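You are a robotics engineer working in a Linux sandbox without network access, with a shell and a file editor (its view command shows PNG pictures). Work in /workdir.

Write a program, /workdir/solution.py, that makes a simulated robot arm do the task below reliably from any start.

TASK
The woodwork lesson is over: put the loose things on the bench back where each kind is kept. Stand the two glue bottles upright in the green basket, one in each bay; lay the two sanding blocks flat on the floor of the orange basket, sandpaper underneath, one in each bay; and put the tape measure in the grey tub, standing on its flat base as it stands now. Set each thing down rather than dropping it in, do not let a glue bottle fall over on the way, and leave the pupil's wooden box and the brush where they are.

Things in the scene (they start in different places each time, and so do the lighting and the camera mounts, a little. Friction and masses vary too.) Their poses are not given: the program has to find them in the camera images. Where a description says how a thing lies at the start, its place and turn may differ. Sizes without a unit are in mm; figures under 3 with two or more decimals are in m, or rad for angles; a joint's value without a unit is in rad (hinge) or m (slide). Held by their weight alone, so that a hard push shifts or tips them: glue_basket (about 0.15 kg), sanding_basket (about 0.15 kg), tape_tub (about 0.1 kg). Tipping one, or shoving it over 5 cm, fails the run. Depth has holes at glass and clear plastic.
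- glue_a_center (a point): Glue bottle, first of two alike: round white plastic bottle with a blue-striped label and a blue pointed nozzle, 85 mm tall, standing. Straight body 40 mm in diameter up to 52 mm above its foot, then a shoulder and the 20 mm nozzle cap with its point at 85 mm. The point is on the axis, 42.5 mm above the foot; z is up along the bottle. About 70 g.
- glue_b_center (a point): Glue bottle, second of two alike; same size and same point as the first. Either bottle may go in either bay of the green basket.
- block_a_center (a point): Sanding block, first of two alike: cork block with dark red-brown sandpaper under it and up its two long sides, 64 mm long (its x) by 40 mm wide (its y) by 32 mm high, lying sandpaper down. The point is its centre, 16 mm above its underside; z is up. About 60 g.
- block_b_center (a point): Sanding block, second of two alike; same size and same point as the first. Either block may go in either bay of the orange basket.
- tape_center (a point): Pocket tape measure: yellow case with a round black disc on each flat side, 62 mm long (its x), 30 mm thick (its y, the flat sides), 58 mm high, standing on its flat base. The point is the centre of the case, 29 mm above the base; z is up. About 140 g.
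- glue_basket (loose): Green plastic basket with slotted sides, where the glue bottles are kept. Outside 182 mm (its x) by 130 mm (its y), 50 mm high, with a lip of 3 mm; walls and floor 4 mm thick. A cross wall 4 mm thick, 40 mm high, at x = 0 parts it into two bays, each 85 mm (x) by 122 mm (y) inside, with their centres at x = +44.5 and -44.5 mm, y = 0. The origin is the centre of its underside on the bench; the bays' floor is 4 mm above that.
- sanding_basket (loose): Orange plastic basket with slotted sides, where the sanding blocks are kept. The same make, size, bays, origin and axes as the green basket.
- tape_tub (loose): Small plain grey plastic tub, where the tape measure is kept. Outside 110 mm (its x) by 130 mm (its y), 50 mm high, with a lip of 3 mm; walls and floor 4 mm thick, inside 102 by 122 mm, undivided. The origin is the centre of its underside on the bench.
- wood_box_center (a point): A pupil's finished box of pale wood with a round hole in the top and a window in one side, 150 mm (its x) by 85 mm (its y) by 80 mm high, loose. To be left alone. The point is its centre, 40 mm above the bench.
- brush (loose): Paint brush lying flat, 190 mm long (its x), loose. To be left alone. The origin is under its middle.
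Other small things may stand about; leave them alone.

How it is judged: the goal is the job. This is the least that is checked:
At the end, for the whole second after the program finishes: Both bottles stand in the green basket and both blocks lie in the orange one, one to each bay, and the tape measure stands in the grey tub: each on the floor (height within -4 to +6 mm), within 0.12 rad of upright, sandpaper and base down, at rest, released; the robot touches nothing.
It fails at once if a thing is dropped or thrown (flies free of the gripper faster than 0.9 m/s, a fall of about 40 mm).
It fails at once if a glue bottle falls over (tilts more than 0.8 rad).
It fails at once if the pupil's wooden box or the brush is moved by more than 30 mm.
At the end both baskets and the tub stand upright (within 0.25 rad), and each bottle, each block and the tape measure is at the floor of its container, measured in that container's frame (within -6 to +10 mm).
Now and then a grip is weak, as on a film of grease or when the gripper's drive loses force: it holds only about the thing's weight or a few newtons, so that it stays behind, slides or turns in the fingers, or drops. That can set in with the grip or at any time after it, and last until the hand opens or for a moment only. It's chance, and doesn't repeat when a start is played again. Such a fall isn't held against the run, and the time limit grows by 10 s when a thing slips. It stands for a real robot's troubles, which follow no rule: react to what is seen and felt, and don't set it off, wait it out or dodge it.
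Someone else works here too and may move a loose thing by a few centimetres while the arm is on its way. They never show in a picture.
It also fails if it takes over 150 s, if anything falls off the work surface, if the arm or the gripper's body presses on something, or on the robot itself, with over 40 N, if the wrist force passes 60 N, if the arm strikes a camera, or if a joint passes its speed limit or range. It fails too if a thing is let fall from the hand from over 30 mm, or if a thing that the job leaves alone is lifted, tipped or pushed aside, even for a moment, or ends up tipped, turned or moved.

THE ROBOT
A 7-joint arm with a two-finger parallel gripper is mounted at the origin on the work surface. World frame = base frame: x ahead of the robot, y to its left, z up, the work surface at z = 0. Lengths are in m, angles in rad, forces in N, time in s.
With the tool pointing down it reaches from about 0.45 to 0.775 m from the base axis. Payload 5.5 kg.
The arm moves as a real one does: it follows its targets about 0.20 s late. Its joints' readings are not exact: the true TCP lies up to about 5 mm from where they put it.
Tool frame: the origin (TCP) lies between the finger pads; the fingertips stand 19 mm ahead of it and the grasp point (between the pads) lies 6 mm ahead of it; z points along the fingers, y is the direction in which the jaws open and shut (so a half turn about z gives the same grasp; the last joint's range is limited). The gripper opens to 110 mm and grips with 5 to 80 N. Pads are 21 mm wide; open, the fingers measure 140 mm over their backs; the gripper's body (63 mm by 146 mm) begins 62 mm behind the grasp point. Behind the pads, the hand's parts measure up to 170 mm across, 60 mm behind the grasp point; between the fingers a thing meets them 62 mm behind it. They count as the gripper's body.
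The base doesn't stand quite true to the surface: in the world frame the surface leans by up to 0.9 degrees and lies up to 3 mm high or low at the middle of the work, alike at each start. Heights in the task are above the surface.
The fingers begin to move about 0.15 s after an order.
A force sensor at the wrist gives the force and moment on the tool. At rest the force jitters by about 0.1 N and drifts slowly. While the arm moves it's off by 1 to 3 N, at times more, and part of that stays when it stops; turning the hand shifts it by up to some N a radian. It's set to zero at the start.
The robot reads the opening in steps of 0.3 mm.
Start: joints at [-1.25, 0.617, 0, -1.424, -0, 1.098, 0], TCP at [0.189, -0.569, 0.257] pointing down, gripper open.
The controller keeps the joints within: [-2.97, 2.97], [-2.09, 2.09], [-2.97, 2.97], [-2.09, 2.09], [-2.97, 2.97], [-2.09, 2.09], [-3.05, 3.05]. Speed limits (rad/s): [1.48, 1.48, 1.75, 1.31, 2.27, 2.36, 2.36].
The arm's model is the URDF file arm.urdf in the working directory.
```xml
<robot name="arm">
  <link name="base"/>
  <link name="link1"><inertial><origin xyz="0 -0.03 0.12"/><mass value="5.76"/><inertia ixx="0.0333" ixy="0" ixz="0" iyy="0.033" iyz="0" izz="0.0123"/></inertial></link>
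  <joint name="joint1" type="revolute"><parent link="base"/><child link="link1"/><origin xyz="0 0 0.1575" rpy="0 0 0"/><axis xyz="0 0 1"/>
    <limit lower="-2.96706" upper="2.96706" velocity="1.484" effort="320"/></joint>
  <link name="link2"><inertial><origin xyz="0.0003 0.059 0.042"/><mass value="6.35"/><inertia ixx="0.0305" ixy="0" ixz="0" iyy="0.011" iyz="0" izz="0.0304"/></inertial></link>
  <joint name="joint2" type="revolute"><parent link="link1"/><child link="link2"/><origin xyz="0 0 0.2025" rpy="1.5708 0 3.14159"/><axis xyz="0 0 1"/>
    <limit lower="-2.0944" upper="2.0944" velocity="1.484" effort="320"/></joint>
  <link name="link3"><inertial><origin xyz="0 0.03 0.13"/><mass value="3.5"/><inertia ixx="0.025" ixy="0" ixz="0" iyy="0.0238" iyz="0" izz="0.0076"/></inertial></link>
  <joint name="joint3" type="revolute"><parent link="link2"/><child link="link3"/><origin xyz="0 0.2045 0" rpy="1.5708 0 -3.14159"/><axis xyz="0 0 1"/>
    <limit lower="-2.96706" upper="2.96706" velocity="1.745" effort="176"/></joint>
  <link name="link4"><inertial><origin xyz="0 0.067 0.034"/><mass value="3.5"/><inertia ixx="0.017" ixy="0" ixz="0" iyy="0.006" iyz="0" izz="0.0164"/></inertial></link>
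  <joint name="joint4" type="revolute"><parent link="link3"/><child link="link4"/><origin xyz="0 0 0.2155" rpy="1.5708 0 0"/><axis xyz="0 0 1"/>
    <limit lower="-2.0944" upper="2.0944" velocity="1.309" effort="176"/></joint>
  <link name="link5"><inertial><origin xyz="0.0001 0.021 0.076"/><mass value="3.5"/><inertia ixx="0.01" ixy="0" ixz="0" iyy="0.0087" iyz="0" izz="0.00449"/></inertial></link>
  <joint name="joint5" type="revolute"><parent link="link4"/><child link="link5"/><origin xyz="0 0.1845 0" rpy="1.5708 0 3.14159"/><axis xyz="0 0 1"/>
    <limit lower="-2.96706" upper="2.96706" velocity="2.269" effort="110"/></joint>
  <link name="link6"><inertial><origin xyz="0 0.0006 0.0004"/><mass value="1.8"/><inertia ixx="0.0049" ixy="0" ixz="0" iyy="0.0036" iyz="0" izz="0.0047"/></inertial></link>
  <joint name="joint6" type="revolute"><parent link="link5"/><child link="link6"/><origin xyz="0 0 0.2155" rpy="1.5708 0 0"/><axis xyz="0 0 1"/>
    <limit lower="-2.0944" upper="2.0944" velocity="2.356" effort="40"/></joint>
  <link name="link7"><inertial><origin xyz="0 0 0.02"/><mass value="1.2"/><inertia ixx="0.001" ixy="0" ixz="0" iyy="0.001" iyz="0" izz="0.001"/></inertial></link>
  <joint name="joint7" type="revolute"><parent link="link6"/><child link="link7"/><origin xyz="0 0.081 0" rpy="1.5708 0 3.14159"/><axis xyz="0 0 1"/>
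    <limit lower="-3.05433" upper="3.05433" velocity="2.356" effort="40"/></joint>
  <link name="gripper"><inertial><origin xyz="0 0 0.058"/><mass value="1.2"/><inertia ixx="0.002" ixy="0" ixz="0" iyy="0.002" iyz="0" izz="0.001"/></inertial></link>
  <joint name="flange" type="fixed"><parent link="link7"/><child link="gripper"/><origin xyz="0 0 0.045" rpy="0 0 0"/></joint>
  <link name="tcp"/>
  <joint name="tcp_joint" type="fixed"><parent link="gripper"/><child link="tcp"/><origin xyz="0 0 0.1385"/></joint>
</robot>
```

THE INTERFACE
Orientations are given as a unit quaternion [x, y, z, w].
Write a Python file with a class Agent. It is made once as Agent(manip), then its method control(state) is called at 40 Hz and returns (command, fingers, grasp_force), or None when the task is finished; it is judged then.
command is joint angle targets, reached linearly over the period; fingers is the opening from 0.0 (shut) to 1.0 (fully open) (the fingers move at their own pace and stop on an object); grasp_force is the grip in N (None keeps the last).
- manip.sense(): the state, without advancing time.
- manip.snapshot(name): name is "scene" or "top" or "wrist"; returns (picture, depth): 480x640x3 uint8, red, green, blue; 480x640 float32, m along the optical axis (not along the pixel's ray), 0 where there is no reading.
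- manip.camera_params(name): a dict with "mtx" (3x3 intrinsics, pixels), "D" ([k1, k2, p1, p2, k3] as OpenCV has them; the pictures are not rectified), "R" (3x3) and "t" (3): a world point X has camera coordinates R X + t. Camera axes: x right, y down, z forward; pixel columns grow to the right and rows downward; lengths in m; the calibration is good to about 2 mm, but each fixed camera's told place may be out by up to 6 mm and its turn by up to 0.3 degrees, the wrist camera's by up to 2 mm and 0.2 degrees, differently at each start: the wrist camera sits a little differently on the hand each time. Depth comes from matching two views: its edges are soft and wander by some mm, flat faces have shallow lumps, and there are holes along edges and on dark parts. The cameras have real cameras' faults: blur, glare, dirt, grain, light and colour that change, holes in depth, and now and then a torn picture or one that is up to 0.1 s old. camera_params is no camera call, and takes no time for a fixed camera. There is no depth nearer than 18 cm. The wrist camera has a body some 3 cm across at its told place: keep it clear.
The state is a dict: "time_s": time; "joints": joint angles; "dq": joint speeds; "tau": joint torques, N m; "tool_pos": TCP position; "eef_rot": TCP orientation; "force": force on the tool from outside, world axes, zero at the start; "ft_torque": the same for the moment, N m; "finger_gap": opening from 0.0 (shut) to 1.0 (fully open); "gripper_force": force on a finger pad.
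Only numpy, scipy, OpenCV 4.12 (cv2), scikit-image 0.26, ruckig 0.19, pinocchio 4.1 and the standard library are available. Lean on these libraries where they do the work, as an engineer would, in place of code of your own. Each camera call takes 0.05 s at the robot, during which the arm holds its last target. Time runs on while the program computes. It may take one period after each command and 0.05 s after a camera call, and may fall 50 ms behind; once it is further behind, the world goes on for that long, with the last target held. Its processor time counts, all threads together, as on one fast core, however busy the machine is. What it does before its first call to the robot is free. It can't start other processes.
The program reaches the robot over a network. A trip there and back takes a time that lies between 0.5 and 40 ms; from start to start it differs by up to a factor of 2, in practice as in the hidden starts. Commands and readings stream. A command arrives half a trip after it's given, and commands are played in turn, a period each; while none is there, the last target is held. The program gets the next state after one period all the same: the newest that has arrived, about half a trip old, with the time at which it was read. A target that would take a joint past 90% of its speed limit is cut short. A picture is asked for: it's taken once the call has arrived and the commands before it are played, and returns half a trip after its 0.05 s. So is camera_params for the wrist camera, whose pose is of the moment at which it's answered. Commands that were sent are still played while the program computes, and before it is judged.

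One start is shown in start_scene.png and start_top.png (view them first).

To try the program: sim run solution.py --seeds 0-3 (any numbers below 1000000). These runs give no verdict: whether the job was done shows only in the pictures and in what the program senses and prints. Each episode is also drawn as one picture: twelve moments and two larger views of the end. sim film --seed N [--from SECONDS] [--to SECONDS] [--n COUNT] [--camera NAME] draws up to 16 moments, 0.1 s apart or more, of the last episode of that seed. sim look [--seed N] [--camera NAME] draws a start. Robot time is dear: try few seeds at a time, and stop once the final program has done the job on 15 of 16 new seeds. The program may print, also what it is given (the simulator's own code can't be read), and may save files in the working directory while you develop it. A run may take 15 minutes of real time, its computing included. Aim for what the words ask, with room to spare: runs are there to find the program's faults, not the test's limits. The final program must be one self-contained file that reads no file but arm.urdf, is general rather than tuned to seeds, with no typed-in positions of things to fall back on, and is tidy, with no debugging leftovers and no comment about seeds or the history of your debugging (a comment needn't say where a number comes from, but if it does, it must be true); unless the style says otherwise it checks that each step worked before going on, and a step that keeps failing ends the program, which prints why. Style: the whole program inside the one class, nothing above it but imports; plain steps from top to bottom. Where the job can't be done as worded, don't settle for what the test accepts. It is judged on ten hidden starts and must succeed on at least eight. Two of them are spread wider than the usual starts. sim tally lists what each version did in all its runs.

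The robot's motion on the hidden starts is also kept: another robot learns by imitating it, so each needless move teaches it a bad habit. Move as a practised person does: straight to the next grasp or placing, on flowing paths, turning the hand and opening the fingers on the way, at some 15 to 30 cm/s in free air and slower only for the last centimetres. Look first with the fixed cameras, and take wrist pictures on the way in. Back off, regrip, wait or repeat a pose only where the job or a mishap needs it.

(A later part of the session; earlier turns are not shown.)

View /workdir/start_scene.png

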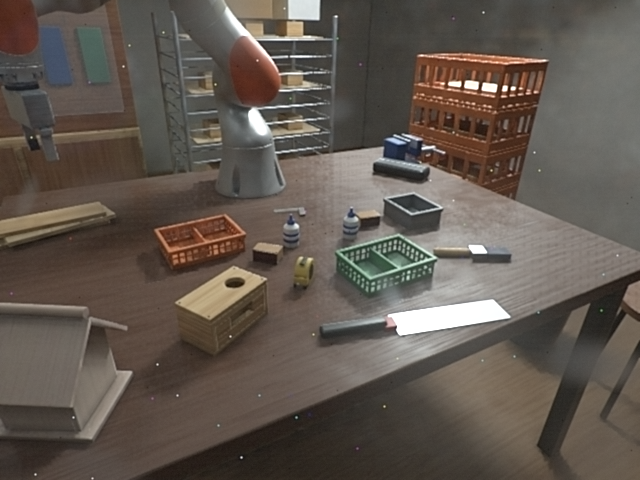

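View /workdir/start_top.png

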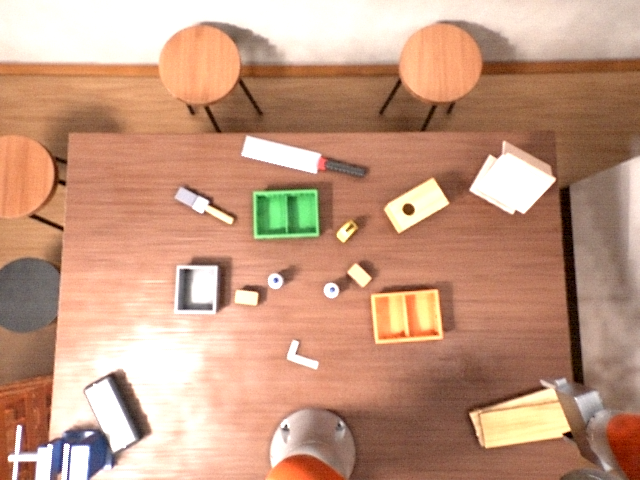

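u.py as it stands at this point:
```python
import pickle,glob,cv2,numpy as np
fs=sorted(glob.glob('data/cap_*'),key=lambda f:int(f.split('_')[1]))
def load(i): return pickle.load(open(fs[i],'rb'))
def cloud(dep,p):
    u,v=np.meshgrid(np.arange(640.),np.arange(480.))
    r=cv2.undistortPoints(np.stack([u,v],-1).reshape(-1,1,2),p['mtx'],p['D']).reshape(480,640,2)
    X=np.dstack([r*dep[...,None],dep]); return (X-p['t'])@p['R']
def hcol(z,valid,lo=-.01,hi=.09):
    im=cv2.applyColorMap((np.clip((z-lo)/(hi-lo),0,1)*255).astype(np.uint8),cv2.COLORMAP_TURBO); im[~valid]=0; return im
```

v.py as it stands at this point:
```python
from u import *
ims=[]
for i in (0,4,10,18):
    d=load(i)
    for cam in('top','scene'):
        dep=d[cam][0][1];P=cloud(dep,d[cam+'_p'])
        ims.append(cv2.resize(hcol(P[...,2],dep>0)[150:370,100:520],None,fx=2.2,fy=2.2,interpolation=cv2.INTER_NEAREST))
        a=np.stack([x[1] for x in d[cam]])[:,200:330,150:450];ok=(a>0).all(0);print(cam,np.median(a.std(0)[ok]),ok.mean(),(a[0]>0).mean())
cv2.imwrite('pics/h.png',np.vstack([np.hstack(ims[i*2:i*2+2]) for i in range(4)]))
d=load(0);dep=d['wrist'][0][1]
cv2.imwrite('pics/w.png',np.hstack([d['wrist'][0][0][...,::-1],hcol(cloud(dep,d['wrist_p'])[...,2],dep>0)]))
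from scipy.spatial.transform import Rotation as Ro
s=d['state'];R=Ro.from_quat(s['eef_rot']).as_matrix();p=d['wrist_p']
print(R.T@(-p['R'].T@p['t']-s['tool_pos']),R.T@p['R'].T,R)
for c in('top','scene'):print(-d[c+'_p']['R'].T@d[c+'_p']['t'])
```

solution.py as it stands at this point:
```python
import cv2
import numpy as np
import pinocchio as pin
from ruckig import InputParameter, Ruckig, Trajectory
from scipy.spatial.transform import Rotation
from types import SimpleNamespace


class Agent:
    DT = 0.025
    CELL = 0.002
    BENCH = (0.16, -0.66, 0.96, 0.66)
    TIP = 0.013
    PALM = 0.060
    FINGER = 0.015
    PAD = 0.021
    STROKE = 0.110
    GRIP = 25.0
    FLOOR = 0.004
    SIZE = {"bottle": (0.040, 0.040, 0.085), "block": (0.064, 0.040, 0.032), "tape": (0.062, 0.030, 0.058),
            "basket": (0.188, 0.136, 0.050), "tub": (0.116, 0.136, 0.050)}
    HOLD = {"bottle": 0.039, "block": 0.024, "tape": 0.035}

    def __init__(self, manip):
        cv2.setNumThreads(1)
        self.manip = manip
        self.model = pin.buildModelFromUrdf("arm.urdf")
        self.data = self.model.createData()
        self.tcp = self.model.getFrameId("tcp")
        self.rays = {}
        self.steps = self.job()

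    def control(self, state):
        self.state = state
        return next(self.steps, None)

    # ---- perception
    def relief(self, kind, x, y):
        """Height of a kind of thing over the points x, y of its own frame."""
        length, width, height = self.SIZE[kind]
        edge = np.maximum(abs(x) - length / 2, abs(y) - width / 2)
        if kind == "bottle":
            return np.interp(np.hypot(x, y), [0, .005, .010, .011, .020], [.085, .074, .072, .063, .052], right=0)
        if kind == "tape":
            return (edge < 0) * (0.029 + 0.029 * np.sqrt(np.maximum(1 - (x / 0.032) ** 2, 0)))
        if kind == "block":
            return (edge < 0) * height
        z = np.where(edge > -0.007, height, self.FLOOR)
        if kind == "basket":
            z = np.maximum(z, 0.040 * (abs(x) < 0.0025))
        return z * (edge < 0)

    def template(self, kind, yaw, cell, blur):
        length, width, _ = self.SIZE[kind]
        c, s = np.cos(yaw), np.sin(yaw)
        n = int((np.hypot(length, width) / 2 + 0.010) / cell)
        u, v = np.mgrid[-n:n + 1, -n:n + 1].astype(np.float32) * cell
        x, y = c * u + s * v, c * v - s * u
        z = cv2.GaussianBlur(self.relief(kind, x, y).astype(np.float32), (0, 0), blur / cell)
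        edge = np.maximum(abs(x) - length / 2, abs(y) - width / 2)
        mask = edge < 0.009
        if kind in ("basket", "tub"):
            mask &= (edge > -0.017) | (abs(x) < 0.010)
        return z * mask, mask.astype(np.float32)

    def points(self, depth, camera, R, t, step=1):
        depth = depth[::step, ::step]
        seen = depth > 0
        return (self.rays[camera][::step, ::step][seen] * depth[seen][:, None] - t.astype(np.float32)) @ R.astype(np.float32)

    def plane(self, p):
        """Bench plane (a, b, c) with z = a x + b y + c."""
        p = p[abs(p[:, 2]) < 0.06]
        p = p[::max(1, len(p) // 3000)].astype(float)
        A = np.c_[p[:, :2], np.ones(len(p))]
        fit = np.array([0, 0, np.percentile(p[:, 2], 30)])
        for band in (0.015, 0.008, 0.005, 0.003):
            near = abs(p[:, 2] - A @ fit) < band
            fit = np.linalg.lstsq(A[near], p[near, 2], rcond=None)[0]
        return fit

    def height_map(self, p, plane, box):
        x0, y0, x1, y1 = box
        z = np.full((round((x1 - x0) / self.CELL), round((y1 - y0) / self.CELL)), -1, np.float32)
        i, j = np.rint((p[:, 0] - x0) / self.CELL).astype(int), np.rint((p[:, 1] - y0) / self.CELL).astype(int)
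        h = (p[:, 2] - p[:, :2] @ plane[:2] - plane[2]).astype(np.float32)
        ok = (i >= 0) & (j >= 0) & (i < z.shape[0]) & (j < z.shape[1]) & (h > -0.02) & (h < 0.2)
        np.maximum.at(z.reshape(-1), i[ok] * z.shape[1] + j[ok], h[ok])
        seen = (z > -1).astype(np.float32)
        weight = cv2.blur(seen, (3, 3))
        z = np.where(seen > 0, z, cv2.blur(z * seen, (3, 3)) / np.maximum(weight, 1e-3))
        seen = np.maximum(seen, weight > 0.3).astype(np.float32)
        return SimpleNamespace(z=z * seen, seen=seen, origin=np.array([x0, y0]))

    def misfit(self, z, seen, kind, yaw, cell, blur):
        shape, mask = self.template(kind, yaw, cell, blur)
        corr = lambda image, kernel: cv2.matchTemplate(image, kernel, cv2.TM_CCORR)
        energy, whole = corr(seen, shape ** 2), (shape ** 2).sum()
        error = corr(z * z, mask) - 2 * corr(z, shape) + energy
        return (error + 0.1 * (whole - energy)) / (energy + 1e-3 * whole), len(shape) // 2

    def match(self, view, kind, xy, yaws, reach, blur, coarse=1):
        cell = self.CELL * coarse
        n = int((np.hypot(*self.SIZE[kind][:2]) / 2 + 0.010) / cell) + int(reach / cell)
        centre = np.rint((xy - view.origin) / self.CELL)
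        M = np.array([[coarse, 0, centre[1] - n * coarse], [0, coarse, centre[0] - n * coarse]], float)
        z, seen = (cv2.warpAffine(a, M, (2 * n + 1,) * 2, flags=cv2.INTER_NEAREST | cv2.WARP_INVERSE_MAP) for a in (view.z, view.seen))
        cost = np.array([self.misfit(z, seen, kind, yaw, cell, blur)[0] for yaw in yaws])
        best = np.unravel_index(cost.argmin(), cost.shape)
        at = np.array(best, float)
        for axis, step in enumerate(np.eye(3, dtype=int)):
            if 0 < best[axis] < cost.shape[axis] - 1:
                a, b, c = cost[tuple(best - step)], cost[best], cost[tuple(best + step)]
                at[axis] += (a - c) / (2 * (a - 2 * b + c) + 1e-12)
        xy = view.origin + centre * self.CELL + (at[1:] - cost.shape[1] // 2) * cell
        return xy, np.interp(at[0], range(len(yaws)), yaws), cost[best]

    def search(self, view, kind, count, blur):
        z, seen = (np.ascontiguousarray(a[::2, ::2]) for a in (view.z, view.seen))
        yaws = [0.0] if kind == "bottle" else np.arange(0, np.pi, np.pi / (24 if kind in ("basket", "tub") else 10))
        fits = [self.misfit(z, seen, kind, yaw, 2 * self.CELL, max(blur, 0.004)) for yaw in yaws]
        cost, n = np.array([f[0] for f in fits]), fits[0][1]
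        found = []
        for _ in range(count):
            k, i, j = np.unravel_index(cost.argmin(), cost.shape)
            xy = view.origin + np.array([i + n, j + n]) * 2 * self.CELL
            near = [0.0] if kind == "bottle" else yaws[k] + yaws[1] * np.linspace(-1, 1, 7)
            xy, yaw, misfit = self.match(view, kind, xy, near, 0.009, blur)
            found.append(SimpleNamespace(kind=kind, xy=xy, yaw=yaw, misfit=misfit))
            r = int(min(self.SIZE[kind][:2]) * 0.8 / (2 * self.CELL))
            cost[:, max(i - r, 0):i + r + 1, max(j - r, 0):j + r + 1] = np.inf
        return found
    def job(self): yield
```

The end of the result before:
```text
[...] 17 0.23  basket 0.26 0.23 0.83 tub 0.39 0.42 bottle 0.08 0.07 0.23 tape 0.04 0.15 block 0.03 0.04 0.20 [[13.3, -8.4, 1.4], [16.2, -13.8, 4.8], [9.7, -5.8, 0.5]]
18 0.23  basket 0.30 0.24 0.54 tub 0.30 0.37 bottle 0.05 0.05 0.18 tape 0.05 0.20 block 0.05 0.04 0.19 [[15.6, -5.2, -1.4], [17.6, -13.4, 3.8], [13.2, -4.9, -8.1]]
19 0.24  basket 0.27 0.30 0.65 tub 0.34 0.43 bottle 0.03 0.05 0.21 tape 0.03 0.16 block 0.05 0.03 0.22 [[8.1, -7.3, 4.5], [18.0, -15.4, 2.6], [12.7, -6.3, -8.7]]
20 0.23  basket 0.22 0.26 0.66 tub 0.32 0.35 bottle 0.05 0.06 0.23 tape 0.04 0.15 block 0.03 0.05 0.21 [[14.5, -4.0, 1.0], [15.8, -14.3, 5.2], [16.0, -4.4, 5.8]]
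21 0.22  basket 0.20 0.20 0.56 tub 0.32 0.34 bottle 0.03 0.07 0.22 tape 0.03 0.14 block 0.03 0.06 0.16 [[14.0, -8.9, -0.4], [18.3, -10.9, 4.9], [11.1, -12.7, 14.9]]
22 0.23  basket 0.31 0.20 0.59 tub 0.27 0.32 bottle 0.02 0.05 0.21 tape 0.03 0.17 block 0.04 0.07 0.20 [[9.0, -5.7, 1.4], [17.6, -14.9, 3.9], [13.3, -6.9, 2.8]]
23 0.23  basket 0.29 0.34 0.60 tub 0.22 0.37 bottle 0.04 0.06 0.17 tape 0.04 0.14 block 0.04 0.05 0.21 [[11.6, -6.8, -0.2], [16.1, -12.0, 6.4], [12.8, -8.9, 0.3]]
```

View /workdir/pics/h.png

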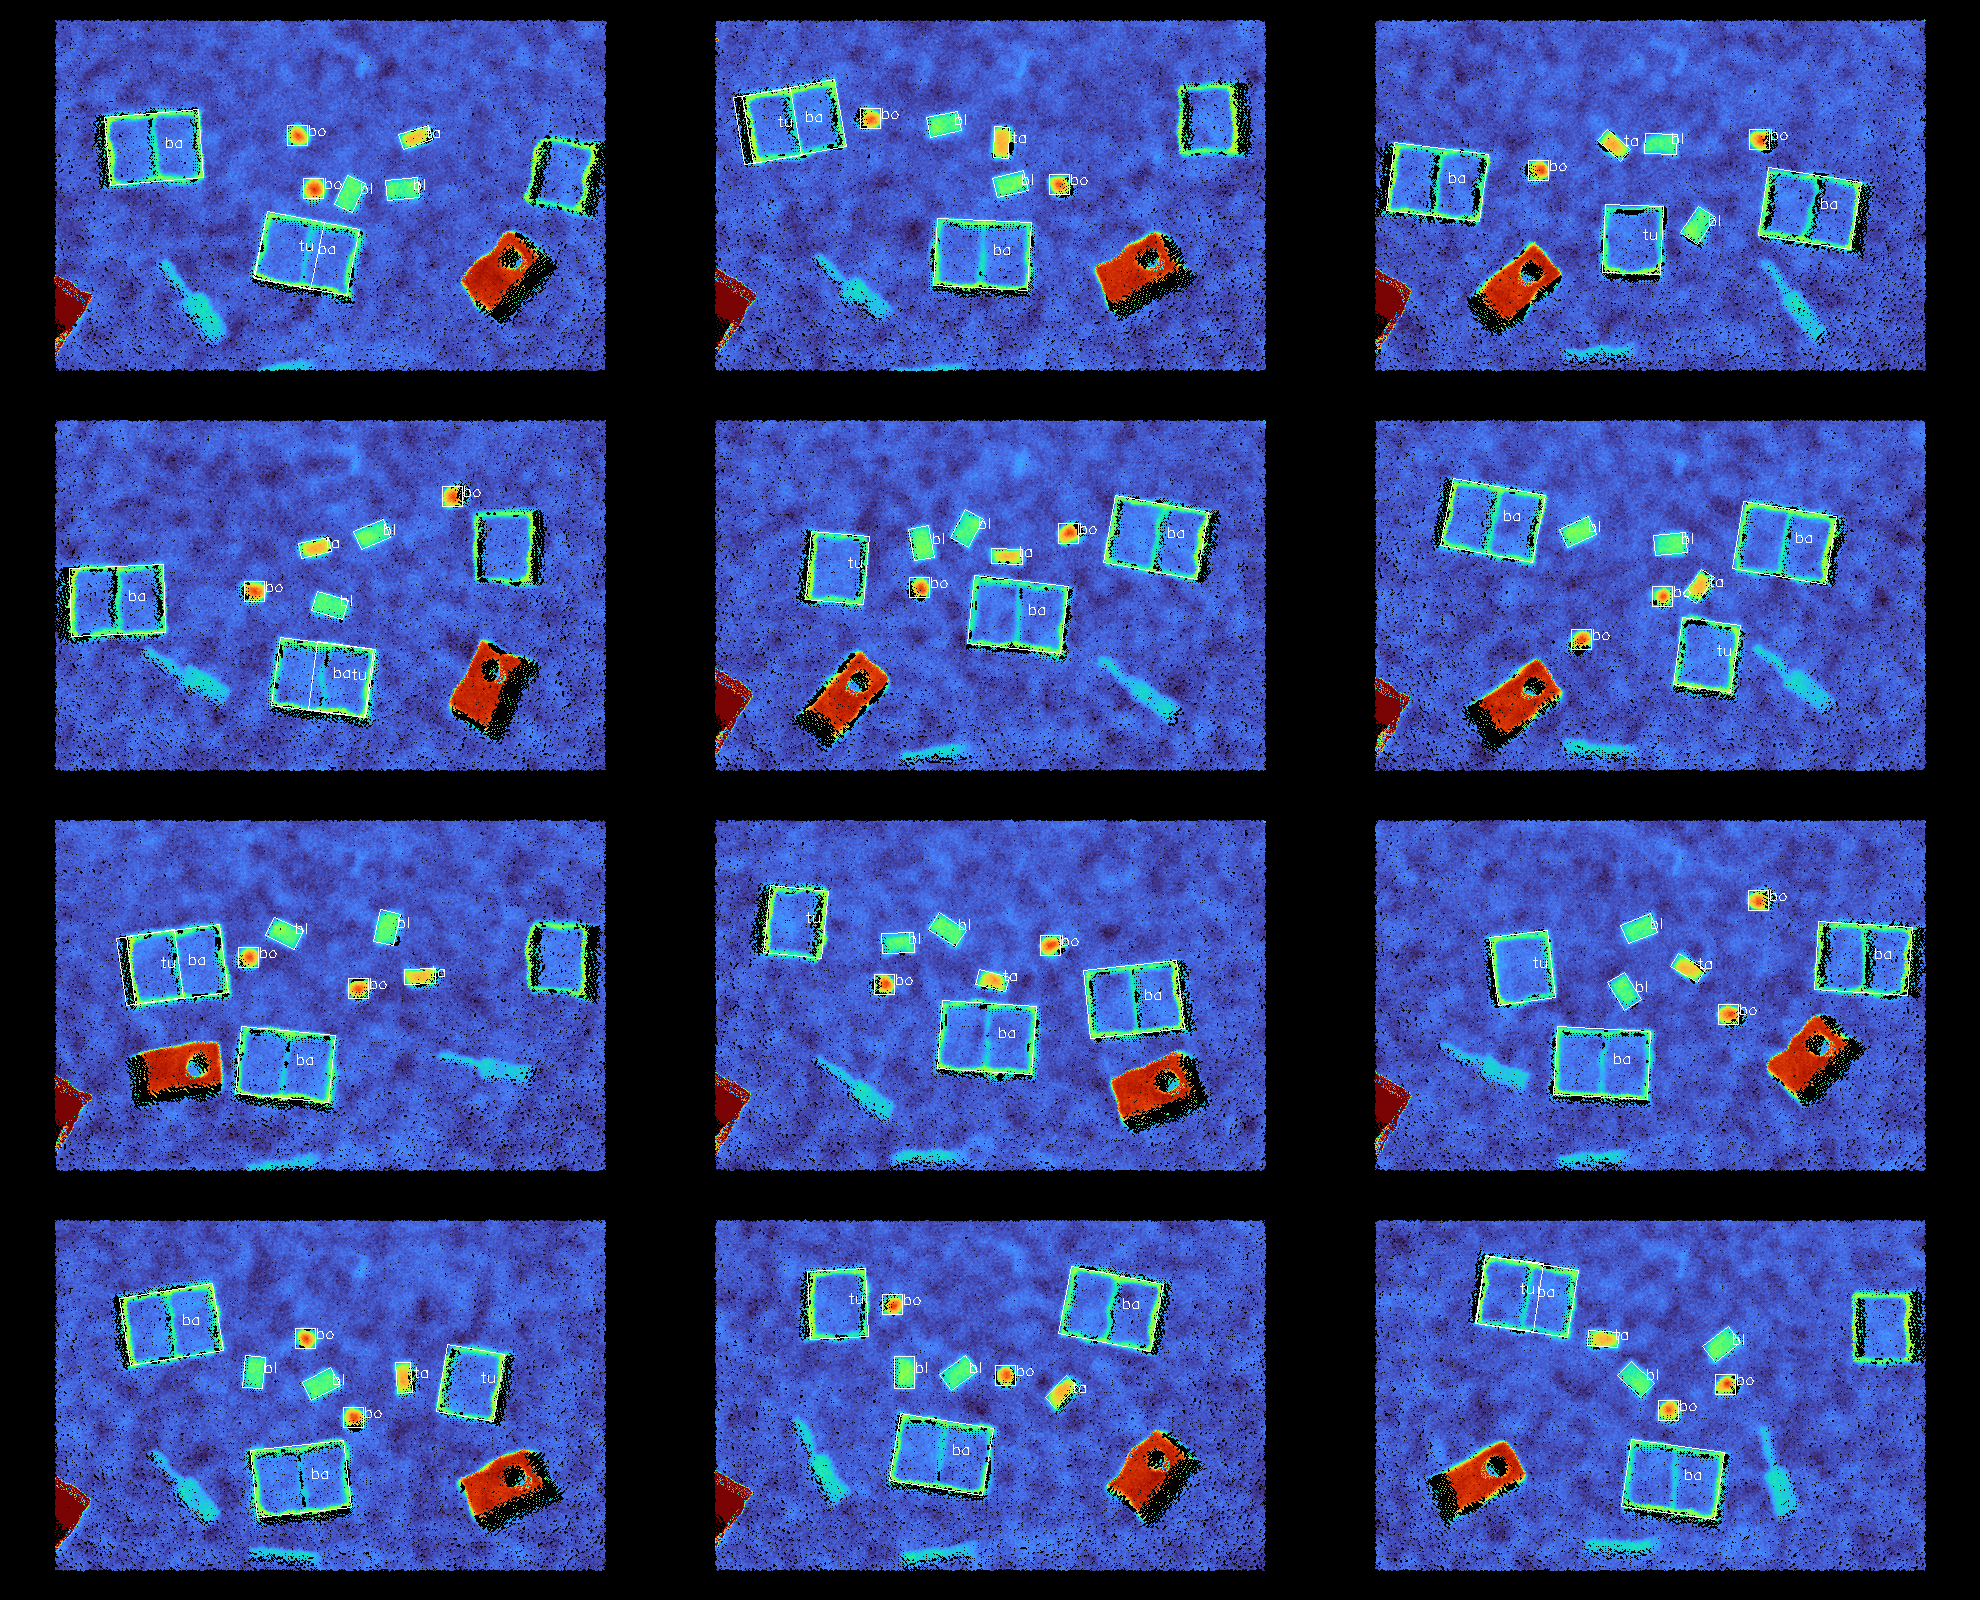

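```bash
cd /workdir; python3 - <<'E'
s=open('solution.py').read()
s=s.replace("    def job(self): yield\n",'''
    # ---- scene
    def survey(self):
        for camera in ("top", "scene", "wrist"):
            told = self.manip.camera_params(camera)
            pixels = np.dstack(np.meshgrid(np.arange(640.0), np.arange(480.0))).reshape(-1, 1, 2)
            rays = cv2.undistortPoints(pixels, told["mtx"], told["D"]).reshape(480, 640, 2)
            self.rays[camera] = np.dstack([rays, np.ones((480, 640))]).astype(np.float32)
            self.told[camera] = told
        hand = self.hand(self.state["joints"])
        self.mount = pin.SE3(told["R"], told["t"]) * hand
        top, depth = self.manip.snapshot("top")
        told = self.told["top"]
        p = self.points(depth, "top", told["R"], told["t"])
        self.bench = self.plane(p[(p[:, 0] > 0.2) & (p[:, 0] < 0.85) & (abs(p[:, 1]) < 0.55)])
        view = self.height_map(p, self.bench, self.BENCH)
        self.things = []
        for kind, count in (("basket", 2), ("tub", 1), ("bottle", 2), ("tape", 1), ("block", 2)):
            self.things += self.search(view, kind, count, 0.004)
        cells = np.argwhere(cv2.medianBlur(view.z, 3)[::2, ::2] > 0.012) * 2
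        p = np.c_[view.origin + cells * self.CELL, view.z[tuple(cells.T)]]
        for thing in self.things:
            p = p[self.outside(thing, p[:, :2]) > 0.02]
        self.clutter = p
        green = np.zeros(2)
        for camera, picture in (("top", top), ("scene", self.manip.snapshot("scene")[0])):
            told = self.told[camera]
            for i in range(2):
                uv = cv2.projectPoints(self.surface(self.things[i]), cv2.Rodrigues(told["R"])[0], told["t"], told["mtx"], told["D"])[0][:, 0]
                u, v = np.clip(uv, 0, [639, 479]).astype(int).T
                r, g, b = picture[v, u].mean(0)
                green[i] += (g - r) / (r + g + b)
        self.home = {"bottle": self.things[green.argmax()], "block": self.things[1 - green.argmax()], "tape": self.things[2]}
        self.bays = {"bottle": [-0.0445, 0.0445], "block": [-0.0445, 0.0445], "tape": [0.0]}
        print([(t.kind, t.xy.round(3).tolist(), round(t.yaw, 2), round(float(t.misfit), 2)) for t in self.things], green)

    def local(self, xy, origin, yaw):
        c, s = np.cos(yaw), np.sin(yaw)
        return (xy - origin) @ np.array([[c, -s], [s, c]])

    def outside(self, thing, xy):
        p = abs(self.local(xy, thing.xy, thing.yaw))
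        if thing.kind == "bottle":
            return np.hypot(p[..., 0], p[..., 1]) - 0.02
        return (p - np.array(self.SIZE[thing.kind][:2]) / 2).max(-1)

    def surface(self, thing):
        length, width, _ = self.SIZE[thing.kind]
        x, y = np.meshgrid(*(np.linspace(-0.499, 0.499, 2 * int(d / 0.008) + 1) * d for d in (length, width)))
        z = self.relief(thing.kind, x, y)
        keep = z > 0.01
        return np.c_[thing.xy + self.local(np.c_[x[keep], y[keep]], 0, -thing.yaw), z[keep]]

    def obstacles(self, without):
        return np.vstack([self.clutter] + [self.surface(t) for t in self.things if t is not without])

    def look(self):
        before = self.state
        picture, depth = self.manip.snapshot("wrist")
        after = self.manip.sense()
        self.looked = (before, after, picture, depth, self.clock)
        q = after["joints"] - after["dq"] * 0.03
        camera = self.mount * self.hand(q).inverse()
        p = self.points(depth, "wrist", camera.rotation, camera.translation, 2)
        plane = self.plane(p)
        x, y = self.hand(q).translation[:2]
        view = self.height_map(p, plane, (x - 0.22, y - 0.22, x + 0.22, y + 0.22))
        view.level = plane @ [x, y, 1]
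        return view

    def refit(self, view, thing):
        turns = (np.zeros(1),) * 2 if thing.kind == "bottle" else (np.linspace(-0.45, 0.45, 7), np.linspace(-0.12, 0.12, 5))
        xy, yaw, _ = self.match(view, thing.kind, thing.xy, thing.yaw + turns[0], 0.055, 0.004, 2)
        xy, yaw, misfit = self.match(view, thing.kind, xy, yaw + turns[1], 0.007, 0.002)
        print("  refit", thing.kind, ((xy - thing.xy) * 1e3).round(1), round(yaw - thing.yaw, 3), round(float(misfit), 3), "level", round((view.level - self.level(xy)) * 1e3, 1))
        thing.xy, thing.yaw = xy, yaw

    def level(self, xy):
        return self.bench[:2] @ xy + self.bench[2]

    # ---- motion
    def hand(self, q):
        pin.framesForwardKinematics(self.model, self.data, q)
        return self.data.oMf[self.tcp] * pin.SE3(np.eye(3), np.array([0, 0, 0.006]))

    def joints_for(self, pose):
        R = Rotation.from_euler("ZYX", [pose[3], pose[4], np.pi]).as_matrix()
        q = self.q.copy()
        for _ in range(2):
            now = self.hand(q)
            error = np.r_[pose[:3] - 0.006 * R[:, 2] - self.data.oMf[self.tcp].translation, pin.log3(R @ now.rotation.T), -0.05 * q[2]]
            J = pin.computeFrameJacobian(self.model, self.data, q, self.tcp, pin.LOCAL_WORLD_ALIGNED)
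            J = np.vstack([J, [0, 0, 1, 0, 0, 0, 0]])
            q += np.linalg.solve(J.T @ J + 1e-5 * np.eye(7), J.T @ error)
        return q

    def stroke(self, delta, speed):
        length = max(np.linalg.norm(delta[:3]), 0.2 * abs(delta[3:]).max(), 1e-6)
        given, trajectory = InputParameter(1), Trajectory(1)
        given.current_position, given.target_position = [0.0], [length]
        given.max_velocity, given.max_acceleration, given.max_jerk = [speed], [0.9], [6.0]
        Ruckig(1).calculate(given, trajectory)
        times = np.arange(0, trajectory.duration + self.DT, self.DT)
        return np.outer([trajectory.at_time(t)[0][0] / length for t in times], delta)

    def add(self, stroke, start=0):
        end = start + len(stroke)
        self.plan = np.pad(self.plan, ((0, max(0, end - len(self.plan))), (0, 0)), "edge")
        self.plan[start:end] += stroke
        self.plan[end:] += stroke[-1]
        return end

    def vertical(self, z, speed=0.22):
        return self.stroke(np.array([0, 0, z - self.plan[-1, 2], 0, 0]), speed)

    def across(self, xy, yaw):
        goal = self.plan[-1]
        return self.stroke(np.r_[xy - goal[:2], 0, yaw - goal[3], 0], 0.28)

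    def tick(self):
        if len(self.plan) > 1:
            self.plan = self.plan[1:]
        self.q = self.joints_for(self.plan[0])
        self.clock += 1
        yield self.q, self.opening / self.STROKE, self.GRIP

    def run(self, ticks):
        for _ in range(ticks):
            yield from self.tick()

    def travel(self, xy, yaw, hang, without, opening=None):
        p = self.obstacles(without)
        start = self.plan[-1, :2]
        way = xy - start
        along = np.clip((p[:, :2] - start) @ way / (way @ way + 1e-9), 0, 1)
        near = np.linalg.norm(p[:, :2] - start - np.outer(along, way), axis=1) < 0.085
        safe = self.level(xy) + p[near, 2].max(initial=0.04) + hang + 0.012
        hover = max(safe + 0.005, self.level(xy) + 0.12)
        cruise = hover + 0.035
        high = self.plan[-1, 2] > cruise
        stroke = self.across(xy, yaw)
        if high:
            begin = 0
        else:
            self.add(self.vertical(cruise))
            begin = max(0, np.argmax(self.plan[:, 2] >= safe) - 6)
        end = self.add(stroke, begin)
        down = self.vertical(hover)
        self.add(down, max(0, end + 8 - len(down)))
        yield from self.run(begin + 6)
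        if opening:
            self.opening = opening
        yield from self.run(end - begin - 6 + 2)

    def room(self, p, xy, yaw, width, hold):
        """Gap between the thing's side and the nearest obstacle that a finger would meet."""
        x, y = abs(self.local(p[:, :2], xy, yaw)).T
        low = (p[:, 2] > hold - self.TIP - 0.004) & (x < self.PAD / 2 + 0.005)
        room = y[low].min(initial=1) - width / 2 - self.FINGER
        tall = (p[:, 2] > hold + self.PALM - 0.005) & (x < 0.036) & (y < 0.089)
        return -0.02 if tall.any() else room

    def choose(self, thing, p):
        length, width, _ = self.SIZE[thing.kind]
        p = p[np.linalg.norm(p[:, :2] - thing.xy, axis=1) < 0.11]
        home, now = self.home[thing.kind], self.plan[-1]
        step = np.pi / 12 if thing.kind == "bottle" else np.pi / 2
        bay = min(self.bays[thing.kind], key=lambda b: np.linalg.norm(self.spot(home, b) - thing.xy))
        reachable = lambda xy, yaw: abs(np.arctan2(xy[1], xy[0]) + np.pi - yaw) < 2.85
        options = []
        for k in range(-int(2 * np.pi / step), int(3 * np.pi / step)):
            yaw = thing.yaw + k * step
            if not reachable(thing.xy, yaw):
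                continue
            span = length if k % 2 else width
            room = self.room(p, thing.xy, yaw, span, self.HOLD[thing.kind])
            turn = np.pi / 2 if thing.kind == "tape" and span == width else np.pi
            ends = [e for e in home.yaw + turn * np.arange(-4, 8) if reachable(home.xy, e)]
            end = min(ends, key=lambda e: abs(e - yaw))
            cost = (np.linalg.norm(thing.xy - now[:2]) + 0.1 * (abs(yaw - now[3]) + abs(end - yaw))
                    + 0.4 * (span > width) + 10 * max(0, 0.03 - room) + 200 * max(0, 0.010 - room))
            options.append(SimpleNamespace(thing=thing, cost=cost, yaw=yaw, end=end, span=span, room=room, bay=bay, gap=np.clip(room / 2, 0.004, 0.013)))
        return min(options, key=lambda o: o.cost)

    def spot(self, home, bay):
        return home.xy + bay * np.array([np.cos(home.yaw), np.sin(home.yaw)])

    def job(self):
        self.told, self.clock, self.opening = {}, 0, self.STROKE
        self.q = self.state["joints"].copy()
        hand = self.hand(self.q)
        self.plan = np.array([np.r_[hand.translation, np.arctan2(hand.rotation[1, 0], hand.rotation[0, 0]) % (2 * np.pi), 0]])
        self.survey()
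        todo = self.things[3:]
        while todo:
            g = min((self.choose(t, self.obstacles(t)) for t in todo), key=lambda o: o.cost)
            thing, home, hold = g.thing, self.home[g.thing.kind], self.HOLD[g.thing.kind]
            print(self.state["time_s"], thing.kind, "room", round(g.room, 3), g.span, round(g.yaw, 2), round(g.end, 2))
            turn = g.yaw - thing.yaw
            yield from self.travel(thing.xy, g.yaw, self.TIP, None, g.span + 2 * g.gap)
            view = self.look()
            self.refit(view, thing)
            self.bench[2] += view.level - self.level(thing.xy)
            self.add(self.across(thing.xy, thing.yaw + turn))
            self.add(self.vertical(self.level(thing.xy) + hold, 0.16), 2)
            yield from self.run(len(self.plan) + 2)
            self.opening = 0
            yield from self.run(24)
            print("  gap", self.state["finger_gap"] * 110, self.state["gripper_force"])
            yield from self.travel(self.spot(home, g.bay), g.end, hold, thing)
            turn = g.end - home.yaw
            view = self.look()
            self.refit(view, home)
            xy = self.spot(home, g.bay)
            self.add(self.across(xy, home.yaw + turn))
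            self.add(self.vertical(self.level(xy) + hold + 0.012, 0.16), 2)
            yield from self.run(len(self.plan) - 4)
            self.add(self.vertical(self.level(xy) + hold - 0.004, 0.02))
            yield from self.run(8)
            base = self.state["force"][2]
            for _ in range(len(self.plan) + 8):
                yield from self.tick()
                if self.state["force"][2] - base > 3:
                    break
            z = self.hand(self.state["joints"]).translation[2]
            print("  touch", round((z - self.level(xy) - hold) * 1e3, 1), "vs view", round((z - view.level - hold) * 1e3, 1))
            self.plan = self.plan[:1]
            self.plan[0, 2] = z
            self.opening = g.span + 0.014
            yield from self.run(10)
            thing.xy, thing.yaw = xy, self.plan[0, 3] + (np.pi / 2 if g.span > self.SIZE[thing.kind][1] else 0)
            self.bays[thing.kind].remove(g.bay)
            todo = [t for t in todo if t is not thing]
        self.add(self.vertical(0.16))
        yield from self.run(len(self.plan) + 8)
        self.look()
''')
s=s.replace('''        found = []
        for _ in range(count):''','''        grid = view.origin + (np.dstack(np.indices(cost.shape[1:])) + n) * 2 * self.CELL
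        for thing in self.things:
            cost[:, self.outside(thing, grid) < 0.01] = np.inf
        found = []
        for _ in range(count):''')
open('solution.py','w').write(s)
E
cat > wrap.txt <<'E'

import pickle, os, time
Base=Agent
class Agent(Base):
    def __init__(s,m):
        Base.__init__(s,m); s.log=[]; s.pics=[]
    def look(s,*a,**k):
        t=time.process_time()
        v=Base.look(s,*a,**k); s.pics.append((s.looked,v,s.manip.camera_params('wrist') if False else None)); return v
    def control(s,st):
        t=time.process_time()
        c=Base.control(s,st)
        s.log.append((st,c,s.plan[0].copy(),time.process_time()-t))
        if c is None:
            n='data/run_%d.pkl'%os.getpid(); print(n); pickle.dump(dict(log=s.log,pics=s.pics,mount=s.mount.homogeneous,told=s.told),open(n,'wb'))
        return c
E
cat solution.py wrap.txt > dev.py; sim run dev.py --seeds 0-1; ls pics
```

```text
seed 0: stopped at 23.27 s: the force at the wrist passed 60 N (23.27 s, 0.33 s of it while the program computed)
  peaks (forces smoothed over 0.04 s; joint_speed as a share of its limit): {'wrist_N': 76.36, 'joint_speed': 0.77}
  printed:
    [('basket', [0.668, -0.047], np.float64(1.38), 0.17), ('basket', [0.454, -0.351], np.float64(1.65), 0.27), ('tub', [0.508, 0.46], np.float64(1.38), 0.38), ('bottle', [0.43, -0.063], np.float64(0.0), 0.02), ('bottle', [0.538, -0.034], np.float64(0.0), 0.07), ('tape', [0.434, 0.173], np.float64(1.84), 0.05), ('block', [0.549, 0.042], np.float64(2.74), 0.03), ('block', [0.537, 0.147], np.float64(1.69), 0.05)] [ 0.24202772 -0.2017683 ]
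    0.0 bottle room 0.061 0.04 1.57 1.38
      refit bottle [1.8 0.7] 0.0 0.089 level 0.8
      gap 39.39692307692308 25.052298687751318
      refit basket [-20.1   7.1] -0.027 0.86 level 0.4
      touch 5.3 vs view 5.1
    9.025 block room 0.044 0.04 1.69 1.65
      refit block [-4.7  1.8] -0.091 0.071 level -0.1
      gap 39.686606334841635 25.020668506622314
      refit basket [38.  33.9] -0.258 0.978 level 0.3
      touch 8.5 vs view 8.0
    16.9833 bottle room 0.022 0.04 0.26 1.35
      refit bottle [1.1 1.7] 0.0 0.131 level -0.7
      gap 39.107239819004526 24.949234994128346
      refit basket [-18.5   1.2] 0.156 0.92 level 1.9
seed 1: stopped at 21.98 s: the force at the wrist passed 60 N (21.98 s, 0.33 s of it while the program computed)
  peaks (forces smoothed over 0.04 s; joint_speed as a share of its limit): {'wrist_N': 77.33, 'joint_speed': 0.72}
  printed:
    [('basket', [0.403, -0.392], np.float64(1.74), 0.27), ('basket', [0.669, -0.016], np.float64(1.52), 0.19), ('tub', [0.398, 0.433], np.float64(1.62), 0.33), ('bottle', [0.531, 0.14], np.float64(0.0), 0.03), ('bottle', [0.395, -0.24], np.float64(0.0), 0.05), ('tape', [0.445, 0.023], np.float64(0.03), 0.02), ('block', [0.408, -0.091], np.float64(1.71), 0.03), ('block', [0.528, 0.038], np.float64(1.76), 0.04)] [ 0.26388481 -0.124272  ]
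    0.0 bottle room 0.965 0.04 1.83 1.74
      refit bottle [10.1 -6.8] 0.0 0.106 level -0.9
      gap 39.39692307692308 25.02767633253825
      refit basket [ 5.1 15.7] 0.007 0.78 level 0.9
      touch 4.7 vs view 3.6
    7.7917 block room 0.965 0.04 1.71 1.52
      refit block [ 9.1 -6.5] 0.007 0.067 level -1.4
      gap 39.686606334841635 24.980788253683386
      refit basket [-50.7  -2.6] 0.019 0.94 level 2.1
      touch 14.4 vs view 12.4
    14.5333 bottle room 0.965 0.04 1.57 1.75
      refit bottle [ 8.  -5.4] 0.0 0.117 level -0.1
      gap 39.107239819004526 24.99302244745195
      refit basket [13.9 16.3] 0.283 1.062 level 3.8
seed 0 drawn, picture: /workdir/pics/film_26_0.png
seed 1 drawn, picture: /workdir/pics/film_26_1.png
2 run
film_26_0.png
film_26_1.png
h.png
scene0.png
scene1.png
top0.png
top1.png
w.png
```

```bash
cd /workdir; sed -i 's/^        if c is None:/        if c is None or len(s.log)>300:\n            c=None/' wrap.txt; python3 - <<'E'
s=open('solution.py').read()
s=s.replace("self.refit(view, home)\n","self.refit(view, home)\n            yield from self.run(20)\n            self.look()\n            return\n")
open('dev.py','w').write(s+open('wrap.txt').read())
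E
sim run dev.py --seeds 0; cat > v2.py <<'E'
from u import *
import sys
d=pickle.load(open(sys.argv[1],'rb'))
rows=[]
for (b,a,pic,dep,ck),v,_ in d['pics'][int(sys.argv[2]):int(sys.argv[3])]:
    print(b['time_s'],a['time_s'],b['tool_pos'],a['tool_pos'])
    rows.append(np.hstack([pic[...,::-1],hcol(dep,dep>0,.17,.35),cv2.resize(hcol(v.z,v.seen>0),(480,480),interpolation=0)]))
cv2.imwrite('pics/w.png',np.vstack(rows))
E
python3 v2.py $(ls -t data/run*|head -1) 0 4
```

View /workdir/pics/w.png

View /workdir/pics/film_26_0.png

```text
seed 0: ran (9.12 s, 0.26 s of it while the program computed)
  peaks (forces smoothed over 0.04 s; joint_speed as a share of its limit): {'wrist_N': 24.31, 'joint_speed': 0.74}
  printed:
    [('basket', [0.454, -0.352], np.float64(1.66), 0.22), ('basket', [0.668, -0.046], np.float64(1.39), 0.2), ('tub', [0.508, 0.46], np.float64(1.37), 0.37), ('bottle', [0.433, -0.067], np.float64(0.0), 0.04), ('bottle', [0.536, -0.034], np.float64(0.0), 0.05), ('tape', [0.435, 0.171], np.float64(1.67), 0.03), ('block', [0.548, 0.039], np.float64(2.74), 0.04), ('block', [0.537, 0.146], np.float64(1.66), 0.03)] [-0.20982105  0.24382087]
    0.0 bottle room 0.068 0.04 1.57 1.39
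      refit bottle [-1.6  4.1] 0.0 0.08 level 1.0
      gap 39.39692307692308 25.042226232199027
      refit basket [ 48.4 -49.6] -0.104 1.094 level -0.6
    data/run_13774.pkl
seed 0 drawn, picture: /workdir/pics/film_27_0.png
1 run
2.9583 3.025 [ 0.43082738 -0.07231595  0.25586114] [ 0.43190715 -0.06976737  0.24948631]
7.175 7.25 [ 0.65434326 -0.08895723  0.1710562 ] [ 0.65721666 -0.08929786  0.16394873]
7.75 7.8167 [ 0.65999104 -0.08960545  0.15071763] [ 0.65998758 -0.08960732  0.15064927]
```

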